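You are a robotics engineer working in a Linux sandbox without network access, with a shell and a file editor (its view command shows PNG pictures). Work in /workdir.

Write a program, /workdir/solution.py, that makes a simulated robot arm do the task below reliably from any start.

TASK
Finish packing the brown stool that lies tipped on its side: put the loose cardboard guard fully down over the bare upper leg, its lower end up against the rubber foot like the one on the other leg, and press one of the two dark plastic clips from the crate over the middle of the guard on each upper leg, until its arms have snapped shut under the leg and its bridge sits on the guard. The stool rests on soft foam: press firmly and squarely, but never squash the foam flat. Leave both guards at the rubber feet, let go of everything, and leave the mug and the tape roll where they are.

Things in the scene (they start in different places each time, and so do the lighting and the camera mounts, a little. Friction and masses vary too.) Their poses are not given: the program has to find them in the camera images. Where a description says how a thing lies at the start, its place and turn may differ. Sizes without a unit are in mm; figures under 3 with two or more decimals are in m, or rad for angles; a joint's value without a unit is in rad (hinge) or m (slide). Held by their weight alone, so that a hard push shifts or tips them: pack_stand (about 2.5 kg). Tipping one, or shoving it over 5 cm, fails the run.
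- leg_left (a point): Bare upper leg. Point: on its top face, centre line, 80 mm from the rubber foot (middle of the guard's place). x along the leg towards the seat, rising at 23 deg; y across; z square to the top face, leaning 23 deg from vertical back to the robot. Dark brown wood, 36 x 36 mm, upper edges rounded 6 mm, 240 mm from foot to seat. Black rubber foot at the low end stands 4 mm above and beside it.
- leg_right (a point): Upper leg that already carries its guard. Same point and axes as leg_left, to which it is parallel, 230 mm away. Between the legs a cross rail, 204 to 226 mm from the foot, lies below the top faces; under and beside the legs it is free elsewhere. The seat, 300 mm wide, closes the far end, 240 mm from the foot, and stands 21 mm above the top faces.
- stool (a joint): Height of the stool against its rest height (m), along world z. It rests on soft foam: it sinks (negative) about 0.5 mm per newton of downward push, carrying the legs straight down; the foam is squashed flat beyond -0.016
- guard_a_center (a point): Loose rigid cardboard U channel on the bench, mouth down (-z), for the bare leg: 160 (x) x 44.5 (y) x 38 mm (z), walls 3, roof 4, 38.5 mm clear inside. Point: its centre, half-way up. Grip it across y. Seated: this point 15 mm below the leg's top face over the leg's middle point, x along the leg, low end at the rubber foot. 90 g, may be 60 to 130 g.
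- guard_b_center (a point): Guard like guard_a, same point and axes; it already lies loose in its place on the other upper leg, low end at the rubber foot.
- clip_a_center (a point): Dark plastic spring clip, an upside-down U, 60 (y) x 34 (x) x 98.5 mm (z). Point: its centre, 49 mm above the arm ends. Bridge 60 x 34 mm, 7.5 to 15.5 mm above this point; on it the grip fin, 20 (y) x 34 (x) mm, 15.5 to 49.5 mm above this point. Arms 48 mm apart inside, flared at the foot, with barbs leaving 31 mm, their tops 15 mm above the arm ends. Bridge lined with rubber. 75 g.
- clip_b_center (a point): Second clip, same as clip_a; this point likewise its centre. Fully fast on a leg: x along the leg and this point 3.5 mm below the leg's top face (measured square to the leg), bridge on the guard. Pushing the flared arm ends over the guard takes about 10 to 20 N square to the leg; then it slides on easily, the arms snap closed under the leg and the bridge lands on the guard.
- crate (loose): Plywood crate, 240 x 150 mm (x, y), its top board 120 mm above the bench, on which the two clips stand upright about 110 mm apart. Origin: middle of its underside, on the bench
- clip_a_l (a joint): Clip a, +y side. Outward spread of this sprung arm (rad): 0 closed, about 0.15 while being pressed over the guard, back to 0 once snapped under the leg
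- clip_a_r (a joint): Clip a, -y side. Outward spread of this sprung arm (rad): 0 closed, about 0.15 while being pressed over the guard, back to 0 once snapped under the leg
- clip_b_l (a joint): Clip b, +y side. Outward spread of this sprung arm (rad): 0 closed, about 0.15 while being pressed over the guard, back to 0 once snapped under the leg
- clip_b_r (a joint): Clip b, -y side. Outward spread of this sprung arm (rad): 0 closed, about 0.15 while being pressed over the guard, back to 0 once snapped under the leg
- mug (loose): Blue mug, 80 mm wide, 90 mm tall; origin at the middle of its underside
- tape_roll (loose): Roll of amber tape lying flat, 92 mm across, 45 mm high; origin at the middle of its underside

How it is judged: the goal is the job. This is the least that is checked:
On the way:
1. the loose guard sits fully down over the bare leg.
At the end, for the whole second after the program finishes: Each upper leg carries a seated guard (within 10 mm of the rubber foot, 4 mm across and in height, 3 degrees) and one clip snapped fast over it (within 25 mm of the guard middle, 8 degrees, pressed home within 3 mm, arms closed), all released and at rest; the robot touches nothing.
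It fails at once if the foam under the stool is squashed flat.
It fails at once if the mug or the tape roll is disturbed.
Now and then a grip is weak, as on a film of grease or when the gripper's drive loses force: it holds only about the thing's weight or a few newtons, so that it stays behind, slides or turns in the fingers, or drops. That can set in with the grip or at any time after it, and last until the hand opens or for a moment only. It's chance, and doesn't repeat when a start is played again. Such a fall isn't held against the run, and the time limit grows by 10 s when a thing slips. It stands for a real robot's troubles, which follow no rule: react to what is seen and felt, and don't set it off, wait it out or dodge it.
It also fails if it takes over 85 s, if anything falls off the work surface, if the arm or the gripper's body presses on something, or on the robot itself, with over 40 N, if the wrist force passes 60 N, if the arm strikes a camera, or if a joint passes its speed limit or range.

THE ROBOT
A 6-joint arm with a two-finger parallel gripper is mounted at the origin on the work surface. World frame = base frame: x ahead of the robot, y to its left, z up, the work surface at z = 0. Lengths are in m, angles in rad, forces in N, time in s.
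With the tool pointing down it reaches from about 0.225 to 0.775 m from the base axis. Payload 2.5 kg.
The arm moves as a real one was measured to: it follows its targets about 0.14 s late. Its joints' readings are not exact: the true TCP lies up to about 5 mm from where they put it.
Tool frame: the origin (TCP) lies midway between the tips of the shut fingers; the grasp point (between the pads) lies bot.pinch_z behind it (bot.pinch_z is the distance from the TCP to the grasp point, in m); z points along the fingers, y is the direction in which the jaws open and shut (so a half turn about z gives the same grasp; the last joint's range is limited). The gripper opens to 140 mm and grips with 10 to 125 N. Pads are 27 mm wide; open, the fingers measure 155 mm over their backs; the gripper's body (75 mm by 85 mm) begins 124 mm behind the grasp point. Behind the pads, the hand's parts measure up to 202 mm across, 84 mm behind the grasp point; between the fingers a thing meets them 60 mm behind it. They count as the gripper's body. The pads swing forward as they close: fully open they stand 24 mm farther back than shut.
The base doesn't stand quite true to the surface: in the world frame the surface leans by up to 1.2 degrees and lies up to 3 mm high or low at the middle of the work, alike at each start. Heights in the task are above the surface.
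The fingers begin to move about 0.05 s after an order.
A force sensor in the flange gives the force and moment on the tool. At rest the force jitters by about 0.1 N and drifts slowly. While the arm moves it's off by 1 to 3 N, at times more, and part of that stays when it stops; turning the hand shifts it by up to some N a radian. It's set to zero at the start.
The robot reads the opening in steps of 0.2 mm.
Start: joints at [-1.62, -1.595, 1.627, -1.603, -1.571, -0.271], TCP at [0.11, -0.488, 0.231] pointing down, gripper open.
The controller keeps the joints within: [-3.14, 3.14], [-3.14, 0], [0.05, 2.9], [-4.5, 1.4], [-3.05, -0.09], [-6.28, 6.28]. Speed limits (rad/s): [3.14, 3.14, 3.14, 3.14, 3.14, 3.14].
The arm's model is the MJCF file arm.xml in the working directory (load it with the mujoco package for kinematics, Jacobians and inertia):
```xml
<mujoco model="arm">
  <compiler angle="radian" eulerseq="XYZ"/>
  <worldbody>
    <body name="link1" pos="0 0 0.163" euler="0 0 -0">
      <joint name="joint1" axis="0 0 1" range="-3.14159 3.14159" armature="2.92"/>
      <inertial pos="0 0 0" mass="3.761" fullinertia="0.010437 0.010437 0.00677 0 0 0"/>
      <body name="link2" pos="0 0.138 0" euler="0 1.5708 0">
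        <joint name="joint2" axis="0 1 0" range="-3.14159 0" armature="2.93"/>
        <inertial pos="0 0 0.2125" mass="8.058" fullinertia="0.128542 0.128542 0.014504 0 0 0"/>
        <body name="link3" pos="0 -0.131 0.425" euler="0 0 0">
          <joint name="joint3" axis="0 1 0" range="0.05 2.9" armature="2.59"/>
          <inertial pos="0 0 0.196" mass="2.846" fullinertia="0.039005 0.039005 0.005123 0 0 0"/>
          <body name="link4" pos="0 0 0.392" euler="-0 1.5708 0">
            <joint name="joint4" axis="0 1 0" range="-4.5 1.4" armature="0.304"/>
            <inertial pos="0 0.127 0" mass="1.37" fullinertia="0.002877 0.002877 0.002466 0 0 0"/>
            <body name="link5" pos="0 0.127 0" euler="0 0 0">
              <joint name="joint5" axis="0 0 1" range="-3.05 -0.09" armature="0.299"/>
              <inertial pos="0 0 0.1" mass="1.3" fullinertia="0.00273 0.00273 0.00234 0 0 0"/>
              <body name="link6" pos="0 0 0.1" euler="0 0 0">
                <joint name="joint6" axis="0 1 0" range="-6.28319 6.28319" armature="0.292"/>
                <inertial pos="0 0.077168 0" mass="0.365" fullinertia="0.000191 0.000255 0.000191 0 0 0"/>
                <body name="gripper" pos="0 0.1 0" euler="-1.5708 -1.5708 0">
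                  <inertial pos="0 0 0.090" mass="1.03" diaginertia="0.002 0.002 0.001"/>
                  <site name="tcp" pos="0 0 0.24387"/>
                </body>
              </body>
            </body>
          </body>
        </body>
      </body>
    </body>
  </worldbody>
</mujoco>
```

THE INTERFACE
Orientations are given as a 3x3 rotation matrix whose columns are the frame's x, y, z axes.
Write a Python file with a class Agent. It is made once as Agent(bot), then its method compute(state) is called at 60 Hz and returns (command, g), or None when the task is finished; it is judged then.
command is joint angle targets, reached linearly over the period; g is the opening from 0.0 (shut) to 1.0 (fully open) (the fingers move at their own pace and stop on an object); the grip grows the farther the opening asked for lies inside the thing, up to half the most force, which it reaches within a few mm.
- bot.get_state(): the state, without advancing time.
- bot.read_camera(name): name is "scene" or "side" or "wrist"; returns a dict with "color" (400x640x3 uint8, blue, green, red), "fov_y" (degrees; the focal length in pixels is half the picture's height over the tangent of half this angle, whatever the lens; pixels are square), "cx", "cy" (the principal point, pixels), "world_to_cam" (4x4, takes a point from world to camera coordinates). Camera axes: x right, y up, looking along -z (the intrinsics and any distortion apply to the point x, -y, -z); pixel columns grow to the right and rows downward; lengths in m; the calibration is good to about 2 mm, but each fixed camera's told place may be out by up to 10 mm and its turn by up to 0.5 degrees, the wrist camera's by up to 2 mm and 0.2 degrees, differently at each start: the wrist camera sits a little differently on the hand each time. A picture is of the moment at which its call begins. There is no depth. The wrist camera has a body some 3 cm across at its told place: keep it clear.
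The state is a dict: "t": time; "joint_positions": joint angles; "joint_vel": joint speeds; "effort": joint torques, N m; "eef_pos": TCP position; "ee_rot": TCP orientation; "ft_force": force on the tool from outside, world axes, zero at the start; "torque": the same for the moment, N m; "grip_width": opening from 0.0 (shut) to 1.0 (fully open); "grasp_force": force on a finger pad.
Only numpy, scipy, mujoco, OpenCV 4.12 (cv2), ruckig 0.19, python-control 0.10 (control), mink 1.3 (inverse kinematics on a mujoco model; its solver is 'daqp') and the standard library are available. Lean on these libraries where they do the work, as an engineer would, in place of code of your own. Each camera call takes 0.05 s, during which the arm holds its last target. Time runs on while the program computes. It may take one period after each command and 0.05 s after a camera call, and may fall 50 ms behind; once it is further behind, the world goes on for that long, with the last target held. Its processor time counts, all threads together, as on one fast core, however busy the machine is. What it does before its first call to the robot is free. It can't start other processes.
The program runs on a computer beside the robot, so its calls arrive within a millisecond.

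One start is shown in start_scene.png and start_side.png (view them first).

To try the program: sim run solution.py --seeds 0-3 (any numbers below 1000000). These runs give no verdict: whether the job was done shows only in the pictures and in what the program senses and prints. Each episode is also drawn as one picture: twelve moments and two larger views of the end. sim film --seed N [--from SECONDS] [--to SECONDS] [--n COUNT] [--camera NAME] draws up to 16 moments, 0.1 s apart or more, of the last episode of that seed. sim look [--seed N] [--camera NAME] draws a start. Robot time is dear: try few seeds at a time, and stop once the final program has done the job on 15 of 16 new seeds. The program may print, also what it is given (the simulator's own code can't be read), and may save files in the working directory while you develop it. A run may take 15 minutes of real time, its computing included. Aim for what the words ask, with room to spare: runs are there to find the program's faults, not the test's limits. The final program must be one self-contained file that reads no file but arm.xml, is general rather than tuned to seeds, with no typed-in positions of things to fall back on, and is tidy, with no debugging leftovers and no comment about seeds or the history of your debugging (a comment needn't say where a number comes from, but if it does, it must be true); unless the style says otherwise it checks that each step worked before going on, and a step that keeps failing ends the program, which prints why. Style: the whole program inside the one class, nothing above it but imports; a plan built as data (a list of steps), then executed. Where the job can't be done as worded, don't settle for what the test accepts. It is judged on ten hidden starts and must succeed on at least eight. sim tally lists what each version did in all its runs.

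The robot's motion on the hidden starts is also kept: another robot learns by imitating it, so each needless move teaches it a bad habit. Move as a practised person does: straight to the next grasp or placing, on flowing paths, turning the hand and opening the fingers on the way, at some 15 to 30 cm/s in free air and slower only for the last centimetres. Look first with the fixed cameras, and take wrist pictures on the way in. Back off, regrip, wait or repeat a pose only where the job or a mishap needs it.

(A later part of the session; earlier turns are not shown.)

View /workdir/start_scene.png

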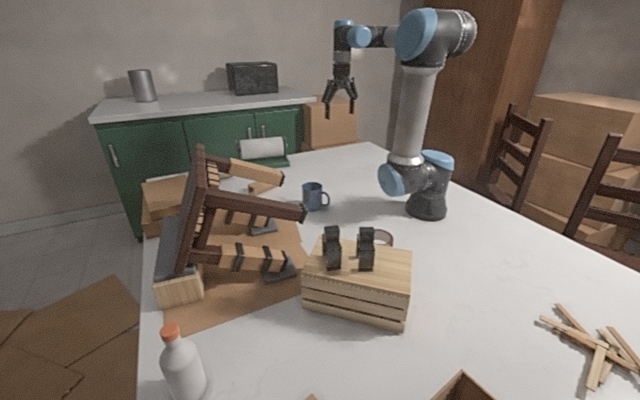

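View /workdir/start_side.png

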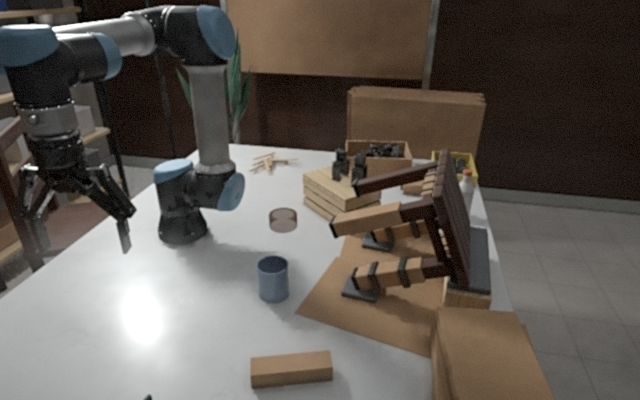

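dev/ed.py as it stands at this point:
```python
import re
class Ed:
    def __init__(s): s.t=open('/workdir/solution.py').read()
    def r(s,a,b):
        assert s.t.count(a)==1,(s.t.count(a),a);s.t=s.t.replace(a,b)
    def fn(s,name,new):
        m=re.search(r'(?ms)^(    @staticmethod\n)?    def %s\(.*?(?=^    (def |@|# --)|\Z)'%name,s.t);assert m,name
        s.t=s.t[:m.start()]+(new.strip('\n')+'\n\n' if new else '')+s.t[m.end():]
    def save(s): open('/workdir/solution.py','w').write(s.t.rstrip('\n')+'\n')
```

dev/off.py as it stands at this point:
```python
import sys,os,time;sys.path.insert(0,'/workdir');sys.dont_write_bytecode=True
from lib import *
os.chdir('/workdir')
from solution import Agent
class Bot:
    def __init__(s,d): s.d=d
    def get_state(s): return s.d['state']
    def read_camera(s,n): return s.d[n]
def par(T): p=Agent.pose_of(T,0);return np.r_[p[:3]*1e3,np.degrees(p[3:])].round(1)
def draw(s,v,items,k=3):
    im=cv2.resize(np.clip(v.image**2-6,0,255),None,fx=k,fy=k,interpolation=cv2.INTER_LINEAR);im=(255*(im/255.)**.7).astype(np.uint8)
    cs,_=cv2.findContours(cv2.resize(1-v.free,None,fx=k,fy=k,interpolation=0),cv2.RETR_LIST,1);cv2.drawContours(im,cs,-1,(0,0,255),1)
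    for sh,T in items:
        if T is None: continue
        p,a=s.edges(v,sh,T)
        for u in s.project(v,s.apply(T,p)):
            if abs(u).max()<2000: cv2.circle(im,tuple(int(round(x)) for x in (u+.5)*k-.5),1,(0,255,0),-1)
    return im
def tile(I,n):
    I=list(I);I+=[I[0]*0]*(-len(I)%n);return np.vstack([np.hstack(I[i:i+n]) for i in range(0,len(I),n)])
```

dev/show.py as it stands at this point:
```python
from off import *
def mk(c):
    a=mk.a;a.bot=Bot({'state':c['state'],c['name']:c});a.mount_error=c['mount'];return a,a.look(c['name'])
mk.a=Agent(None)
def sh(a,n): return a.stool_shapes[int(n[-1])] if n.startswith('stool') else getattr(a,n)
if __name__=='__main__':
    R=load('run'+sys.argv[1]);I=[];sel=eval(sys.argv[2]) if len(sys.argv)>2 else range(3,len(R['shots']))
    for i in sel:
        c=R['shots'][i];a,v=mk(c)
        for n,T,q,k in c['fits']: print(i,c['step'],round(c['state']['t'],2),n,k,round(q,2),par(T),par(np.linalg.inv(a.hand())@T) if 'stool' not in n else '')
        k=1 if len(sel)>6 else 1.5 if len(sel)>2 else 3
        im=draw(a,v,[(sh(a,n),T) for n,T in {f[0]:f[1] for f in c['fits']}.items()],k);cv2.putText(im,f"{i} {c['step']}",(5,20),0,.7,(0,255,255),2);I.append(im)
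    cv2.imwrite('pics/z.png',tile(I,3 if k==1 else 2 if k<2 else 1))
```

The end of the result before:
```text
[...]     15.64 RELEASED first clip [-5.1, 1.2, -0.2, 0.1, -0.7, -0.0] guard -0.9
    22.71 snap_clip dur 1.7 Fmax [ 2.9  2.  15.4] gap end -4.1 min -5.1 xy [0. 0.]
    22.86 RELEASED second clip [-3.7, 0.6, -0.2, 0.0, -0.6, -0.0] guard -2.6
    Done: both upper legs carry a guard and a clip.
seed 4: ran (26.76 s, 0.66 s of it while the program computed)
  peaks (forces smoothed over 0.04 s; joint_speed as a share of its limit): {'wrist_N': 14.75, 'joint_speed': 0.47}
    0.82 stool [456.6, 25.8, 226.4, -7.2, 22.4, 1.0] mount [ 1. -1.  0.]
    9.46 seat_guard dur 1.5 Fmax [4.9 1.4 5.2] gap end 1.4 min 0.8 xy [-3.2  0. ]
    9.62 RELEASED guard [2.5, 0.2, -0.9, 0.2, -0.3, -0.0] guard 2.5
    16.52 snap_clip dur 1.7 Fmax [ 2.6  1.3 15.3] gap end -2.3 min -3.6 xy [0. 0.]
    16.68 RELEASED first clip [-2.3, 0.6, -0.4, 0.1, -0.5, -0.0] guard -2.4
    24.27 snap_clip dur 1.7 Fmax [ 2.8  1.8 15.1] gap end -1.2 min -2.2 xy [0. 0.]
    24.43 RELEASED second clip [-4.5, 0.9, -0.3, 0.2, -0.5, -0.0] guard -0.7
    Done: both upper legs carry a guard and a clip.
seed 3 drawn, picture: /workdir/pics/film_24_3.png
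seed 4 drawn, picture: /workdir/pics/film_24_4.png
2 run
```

```bash
cd /workdir; sim film --seed 0 --from 2 --to 5.9 --n 12 --camera wrist; cp $(ls -t pics/*.png | head -1) pics/f.png
```

View /workdir/pics/film_22_0.png

View /workdir/pics/f.png

```text
picture: /workdir/pics/part_0_0.png
```

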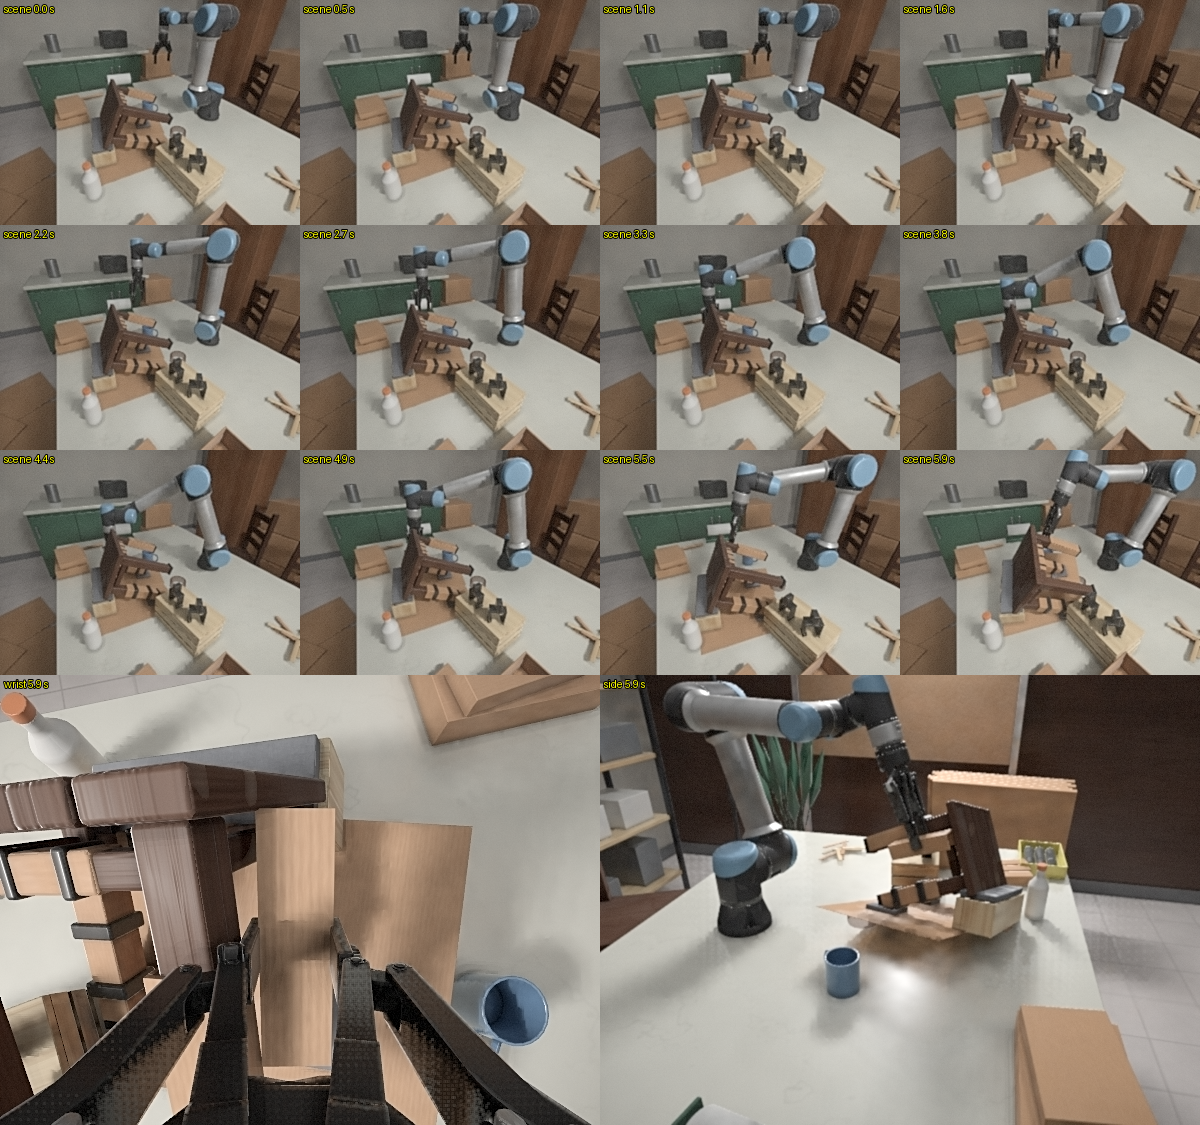

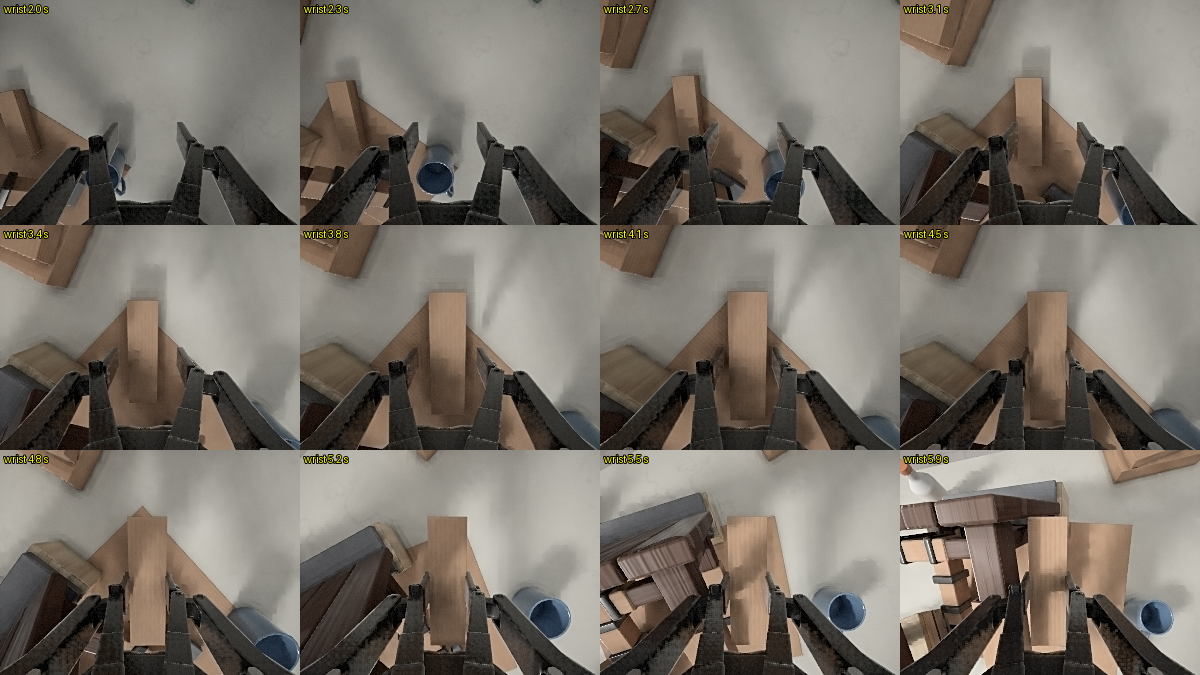

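```bash
cd /workdir/dev; python - <<'E'
from ed import Ed
e=Ed()
e.fn('route','''
    def route(self, goal, lead_in, axis):
        """Straight out, over the shortest arch that clears the scene, and straight in along axis."""
        start, end = self.pose, self.pose_of(goal, 0.0)
        if lead_in == 0.0:
            return np.linspace(0, np.linalg.norm(end[:3] - start[:3]) + 1e-4, 60), np.linspace(start, end, 60)
        room = self.clearance(np.array([start, end]))
        lead_out = 0.03 if self.held or room[0] < 0.03 else 0.0
        lines = self.arches(start, end, lead_out, lead_in * axis)
        lengths = np.linalg.norm(np.diff(lines, axis=1, prepend=lines[:, :1]), axis=2).cumsum(axis=1)
        best = None
        for k in np.argsort(lengths[:, -1]):
            total = lengths[k, -1]
            if best and total > best[0]:
                break
            along, free = np.linspace(0, total, 100), total - lead_in - lead_out
            turn = np.clip((along - lead_out) / max(free - 0.03, 0.7 * free, 0.01), 0, 1)[:, None]
            poses = np.column_stack([np.interp(along, lengths[k], column) for column in lines[k].T]
                                    + [start[3:] + (end[3:] - start[3:]) * turn ** 2 * (3 - 2 * turn)])
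            inside = np.minimum(along - lead_out, total - lead_in - along)[::3]
            shortfall = np.max((np.minimum(self.MARGIN, 0.35 * inside) - self.clearance(poses[::3])) * (inside > 0))
            cost = total + 12 * shortfall
            if best is None or cost < best[0]:
                best = cost, shortfall, along, poses
        if best[1] > 0.8 * self.MARGIN:
            raise self.Mishap("there is no clear way for the hand")
        return best[2:]

    def arches(self, start, end, lead_out, lead_in):
        """Bezier curves of various heights, some swinging wide of the stool."""
        out, axis = self.frame(*start)[:3, 2], lead_in / np.linalg.norm(lead_in)
        a, b = start[:3] + lead_out * out, end[:3] + lead_in
        span, across = np.linalg.norm(b - a), self.stool[:3, 1]
        wide = [np.trunc(np.clip((p - self.stool[:3, 3]) @ across / 0.16, -1, 1)) * across for p in (a, b)]
        controls = []
        for rise, fall, (back, aside) in itertools.product(
                (0.0, 0.03, 0.07, 0.12, 0.2, 0.3, 0.42), (0.0, 0.03, 0.07, 0.12, 0.2, 0.3),
                ((0.0, 0.0), (0.08, 0.0), (0.18, 0.0), (0.0, 0.08), (0.12, 0.08))):
            up, down = (rise + (0.15 * span if lead_out else 0.0)) * out, (fall + 0.18 * span) * axis
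            inward = 0.2 * (b - a) * (1, 1, 0.5)
            controls.append([a, a + 0.6 * up, a + up + inward - (back, 0, 0) + 2 * aside * wide[0],
                             b + down - inward - (back, 0, 0) + 2 * aside * wide[1], b + 0.6 * down, b])
        curves = BPoly(np.array(controls).transpose(1, 0, 2)[:, None], (0, 1))(np.linspace(0, 1, 120))
        ends = np.ones_like(curves[:1])
        return np.concatenate([start[:3] * ends, curves, end[:3] * ends]).transpose(1, 0, 2)
''')
e.fn('clearance','''
    def clearance(self, poses):
        """Room, at each pose, from the hand and its load to the scene and to the end of the arm's reach."""
        body = self.hand_points
        if self.held:
            body = np.vstack([body, self.apply(np.linalg.inv(self.held.grip), self.held.shape.points[::8])])
        turns = Rotation.from_euler("ZYX", poses[:, 3:] * (1, -1, 1)).as_matrix()
        points = body @ turns.transpose(0, 2, 1) + poses[:, None, :3]
        solids = [(self.stool, self.stool_hull), (self.crate, self.crate_shape.boxes)]
        solids += [(c.frame, [c.shape.hull]) for c in self.clips if c is not self.held]
        aside = np.minimum(*(np.linalg.norm(poses[:, :2] - poses[k, :2], axis=1) for k in (0, -1)))
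        room = [self.spare_reach(poses[:, :3], turns[:, :, 2]),
                np.where(aside > 0.03, points[..., 2].min(axis=1) - self.MUG_HEIGHT, 1.0)]
        for frame, boxes in solids:
            local = np.ascontiguousarray(self.apply(np.linalg.inv(frame), points).transpose(2, 0, 1))
            for box in boxes:
                beyond = np.maximum(box[:, 0, None, None] - local, local - box[:, 1, None, None])
                room.append(beyond.max(axis=0).min(axis=1))
        return np.min(room, axis=0)

    @staticmethod
    def spare_reach(places, ups):
        """How far upper arm and forearm are from being stretched straight (link lengths as in arm.xml)."""
        wrist = places + 0.344 * ups
        radius = np.hypot(wrist[:, 0], wrist[:, 1])
        lean = np.arctan2((ups * wrist)[:, :2].sum(axis=1) / radius, ups[:, 2])
        ahead = np.sqrt(np.maximum(radius ** 2 - 0.134 ** 2, 0)) - 0.1 * np.cos(lean)
        return 0.817 - np.hypot(ahead, wrist[:, 2] - 0.163 + 0.1 * np.sin(lean))
''')
e.r("from scipy.spatial","from scipy.interpolate import BPoly\nfrom scipy.spatial")
e.r("    TRIES = 4\n","    MARGIN, MUG_HEIGHT = 0.03, 0.09\n    TRIES = 4\n")
e.r("""            left = along[-1] - done
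""","""            if np.linalg.norm(np.mean(self.forces[-3:], axis=0) - self.forces[0]) > 12.0 and done > 0.02:
                raise self.Mishap("the hand bumped into something")
            left = along[-1] - done
""")
e.save()
E
cat > t5.py <<'E'
from off import *
import copy
rng=np.random.default_rng(0);F=Agent.frame
try: S=load('layouts')
except Exception:
    S=[]
    for sd in range(16):
        d=load(f'start{sd}');a=Agent(Bot(d));a.compute(d['state']);S.append((a.stool,a.crate,[(t.frame,t.leg) for t in a.things]))
    pickle.dump(S,open('data/layouts.pkl','wb'))
st=load('start0')['state'];a=Agent(None);a.state=st;allr=[]
for k in range(96):
    a.stool,a.crate,th=S[k%16]
    for t,(f,l) in zip(a.things,th): t.frame,t.leg=f@F(yaw=rng.uniform(-2,2)*(k>15)),l;t.grip=F(z=t.grip_z);t.fitted=False
    a.pose=a.pose_of(a.hand(),0);q=st['joint_positions'];out=[]
    for t in a.things:
        a.face(t)
        for ph in(0,1):
            a.held=t if ph else None
            g=a.stool@F(y=t.leg,z=t.half+.012)@t.grip if ph else t.frame@t.grip
            t0=time.time()
            try: al,P=a.route(g,(.045,.02)[ph],g[:3,2])
            except a.Mishap: print('BLOCKED',k,t.name,ph);a.pose=a.pose_of(g,0);q=a.solve(a.pose,q,30);continue
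            dt=time.time()-t0;v=a.speed_limits(al,P,0);Q=[];err=0
            for p in P: q=a.solve(p,q,4);Q.append(q);err=max(err,np.linalg.norm(a.data.site_xpos[0]-p[:3]))
            js=(np.abs(np.gradient(np.array(Q),al,axis=0)).max(1)*v).max()
            c=a.clearance(P)[(al>.1)&(al<al[-1]-.11)]
            r=(al[-1],al[-1]/np.linalg.norm(P[0,:3]-P[-1,:3]),P[:,2].max(),c.min()*1e3 if len(c) else 30,dt*1e3,js,err*1e3,np.min(np.array(Q)[:,2]),np.hypot(P[:,0],P[:,1]).min());allr.append(r)
            out.append('%.2f/%.1f z%.2f c%2.0f %3.0fms'%r[:5]);a.pose=P[-1]
        t.frame=a.place(t);t.fitted=True;a.pose=a.pose_of(t.frame@t.grip,0);q=a.solve(a.pose,q,5)
    if k<16: print(k,' | '.join(out))
print(np.min(allr,0),np.max(allr,0),sep='\n')
E
OMP_NUM_THREADS=1 python t5.py; python show.py 3
```

View /workdir/pics/z.png

```text
0 0.64/1.1 z0.23 c29  16ms | 0.74/1.6 z0.34 c27  71ms | 0.37/1.4 z0.27 c34  14ms | 0.43/1.5 z0.34 c30  29ms | 0.29/1.7 z0.30 c27  19ms | 0.55/1.4 z0.34 c32  27ms
1 0.95/1.1 z0.23 c24  17ms | 0.39/1.4 z0.27 c31  20ms | 0.69/1.2 z0.30 c54  14ms | 0.50/1.5 z0.35 c38  34ms | 0.34/1.4 z0.29 c41  16ms | 0.57/1.2 z0.34 c47  18ms
2 0.57/1.1 z0.23 c26  16ms | 0.68/1.3 z0.31 c28  25ms | 0.29/1.4 z0.26 c34  18ms | 0.30/1.4 z0.32 c33  26ms | 0.24/1.7 z0.29 c27  17ms | 0.49/1.4 z0.33 c28  28ms
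3 0.58/1.1 z0.23 c27  17ms | 0.66/1.4 z0.31 c31  34ms | 0.34/1.4 z0.26 c33  15ms | 0.45/1.7 z0.36 c21  56ms | 0.29/1.5 z0.28 c28  15ms | 0.57/1.4 z0.34 c36  27ms
4 1.08/1.2 z0.30 c27  40ms | 0.41/1.4 z0.29 c32  19ms | 0.56/1.3 z0.29 c28  13ms | 0.37/1.4 z0.33 c33  17ms | 0.45/1.4 z0.31 c29  13ms | 0.68/1.2 z0.37 c27  19ms
5 0.43/1.1 z0.23 c26  17ms | 0.72/1.3 z0.32 c29  23ms | 0.35/1.4 z0.27 c44  15ms | 0.34/1.2 z0.33 c39  16ms | 0.40/1.4 z0.30 c29  14ms | 0.66/1.3 z0.38 c31  20ms
6 0.63/1.1 z0.23 c28  15ms | 0.72/1.6 z0.33 c34  62ms | 0.37/1.4 z0.27 c32  13ms | 0.40/1.3 z0.34 c34  15ms | 0.31/1.8 z0.31 c30  16ms | 0.59/1.5 z0.40 c34  36ms
7 0.94/1.1 z0.23 c27  16ms | 0.45/1.6 z0.28 c26  41ms | 0.62/1.2 z0.30 c45  14ms | 0.37/1.3 z0.33 c29  15ms | 0.49/1.3 z0.31 c31  16ms | 0.74/1.2 z0.38 c31  20ms
8 0.56/1.1 z0.23 c26  15ms | 0.64/1.4 z0.30 c37  38ms | 0.47/1.3 z0.28 c50  14ms | 0.45/1.3 z0.33 c28  15ms | 0.35/1.3 z0.28 c33  15ms | 0.59/1.2 z0.35 c47  19ms
9 0.39/1.1 z0.23 c26  16ms | 0.81/1.2 z0.31 c28  19ms | 0.27/1.4 z0.26 c37  13ms | 0.26/1.3 z0.33 c35  15ms | 0.35/1.3 z0.29 c33  15ms | 0.55/1.2 z0.34 c28  16ms
10 0.96/1.1 z0.23 c27  15ms | 0.41/1.4 z0.28 c24  25ms | 0.66/1.2 z0.30 c49  16ms | 0.40/1.2 z0.34 c46  15ms | 0.51/1.3 z0.30 c32  15ms | 0.75/1.2 z0.38 c32  17ms
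11 0.91/1.1 z0.23 c24  15ms | 0.47/1.6 z0.30 c28  51ms | 0.64/1.2 z0.30 c48  15ms | 0.47/1.5 z0.36 c34  32ms | 0.34/1.7 z0.29 c31  18ms | 0.60/1.4 z0.35 c30  32ms
12 1.01/1.1 z0.23 c27  18ms | 0.51/1.3 z0.28 c33  18ms | 0.61/1.3 z0.31 c38  17ms | 0.50/1.7 z0.38 c23  69ms | 0.33/1.6 z0.30 c28  23ms | 0.63/1.4 z0.36 c29  39ms
13 0.91/1.1 z0.23 c24  14ms | 0.45/1.5 z0.29 c28  34ms | 0.72/1.2 z0.31 c50  16ms | 0.46/1.2 z0.34 c48  15ms | 0.57/1.2 z0.31 c39  18ms | 0.80/1.2 z0.37 c40  16ms
14 0.95/1.1 z0.23 c27  14ms | 0.42/1.4 z0.28 c32  22ms | 0.77/1.2 z0.31 c54  15ms | 0.52/1.2 z0.33 c29  21ms | 0.39/1.3 z0.28 c34  18ms | 0.64/1.2 z0.35 c30  17ms
15 0.93/1.1 z0.24 c23  16ms | 0.41/1.3 z0.28 c31  17ms | 0.59/1.3 z0.29 c45  16ms | 0.36/1.3 z0.33 c33  19ms | 0.37/1.4 z0.29 c31  18ms | 0.60/1.2 z0.35 c38  17ms
[ 0.2158  1.0777  0.2312 15.7496 10.7958  0.5433  0.      0.7223  0.1639]
[ 1.078   1.9287  0.4117 55.6624 81.3501  2.407   0.0002  1.8213  0.6117]
3 fetch 2.36 guard_shape find 0.89 [ 561.8 -333.7   10.8  -29.     0.1    0.2] [  58.8  120.3 -166.8   11.2   -0.     0.1]
4 fetch 3.19 guard_shape find 0.7 [ 560.5 -333.3   10.   -28.9    0.     0.2] [ -0.9   0.2 -38.    0.1   0.   -0. ]
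5 carry 5.79 guard_shape fit 0.79 [ 521.7 -115.3  335.    -6.1   17.5    1.1] [ 0.6  0.3  3.8  0.   0.  -0. ]
5 carry 5.79 stool0 find 0.61 [530.8 -39.6 224.3   0.5  22.3   1.4] 
5 carry 5.79 stool0 fit 0.6 [530.6 -39.7 224.3   0.6  22.3   1.4] 
6 carry 6.61 guard_shape fit 0.73 [510.1  64.3 296.7   0.6  22.3   1.4] [ 0.6  0.3  5.   0.   0.  -0. ]
6 carry 6.61 stool0 fit 0.55 [529.2 -39.2 223.1   0.2  22.6   1.6] 
7 release 8.76 stool1 fit 0.46 [528.9 -40.2 221.5   0.3  22.    1.7] 
7 release 8.76 guard_shape fit 0.77 [531.6  75.3 210.1   0.6  22.2   1.6] [-0.2 -0.6  5.9  0.4 -0.4  0.2]
8 fetch 10.11 clip_shape find 0.71 [511.2 325.6 165.  -70.4   0.    0.1] [-37.6  26.2 -86.3 -22.1  -0.4  -0.2]
9 fetch 10.72 clip_shape find 0.65 [511.9 325.  164.9 -70.6   0.   -0. ] [ -4.8   0.7 -59.5  -6.1   0.1  -0.1]
10 carry 12.72 clip_shape fit 0.68 [503.8 195.5 364.6 -18.2  16.7   1.6] [  0.1  -0.1 -19.5  -0.    0.6   0. ]
10 carry 12.72 stool1 fit 0.57 [525.9 -39.2 219.5   0.6  22.4   1.5] 
11 carry 13.32 clip_shape fit 0.64 [497.9  84.2 320.9   0.4  23.3   1.5] [  0.1  -0.  -18.7   0.    0.9   0. ]
11 carry 13.32 stool1 fit 0.51 [526.9 -38.8 221.6   0.7  22.5   1.6] 
12 release 15.64 stool1 fit 0.55 [528.3 -40.  221.5   0.3  22.9   2.1] 
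12 release 15.64 clip_shape fit 0.4 [522.8  76.2 219.9   0.4  22.2   2. ] [  2.2  -0.  -12.3  -0.3  -0.3   0.3]
13 fetch 17.09 clip_shape find 0.68 [468.7 247.5 162.6 -84.    0.   -0.1] [ -51.9    4.3 -100.9   -7.9   -1.8   -0.7]
14 fetch 17.48 clip_shape find 0.68 [469.3 246.2 163.5 -84.8   0.1  -0.1] [ -1.   -0.  -61.4  -1.    0.1  -0. ]
15 carry 19.73 clip_shape fit 0.69 [473.6  18.4 366.4 -26.6  16.4   1.7] [  0.8  -0.  -17.7   0.    0.9  -0. ]
15 carry 19.73 stool1 fit 0.59 [528.5 -38.4 222.7   0.2  23.3   1.9] 
16 carry 20.56 clip_shape fit 0.66 [ 500.1 -150.7  317.7    0.1   24.4    2. ] [  0.1  -0.2 -19.8   0.    1.2   0. ]
16 carry 20.56 stool1 fit 0.56 [530.7 -38.2 222.4   0.4  22.6   1.4] 
17 release 22.86 stool1 fit 0.56 [530.6 -39.7 222.5   0.7  23.1   1.1] 
17 release 22.86 clip_shape fit 0.4 [ 531.  -154.   215.6    0.8   22.5    1.1] [  1.5  -0.8 -13.3   0.3  -0.1  -0.2]
```

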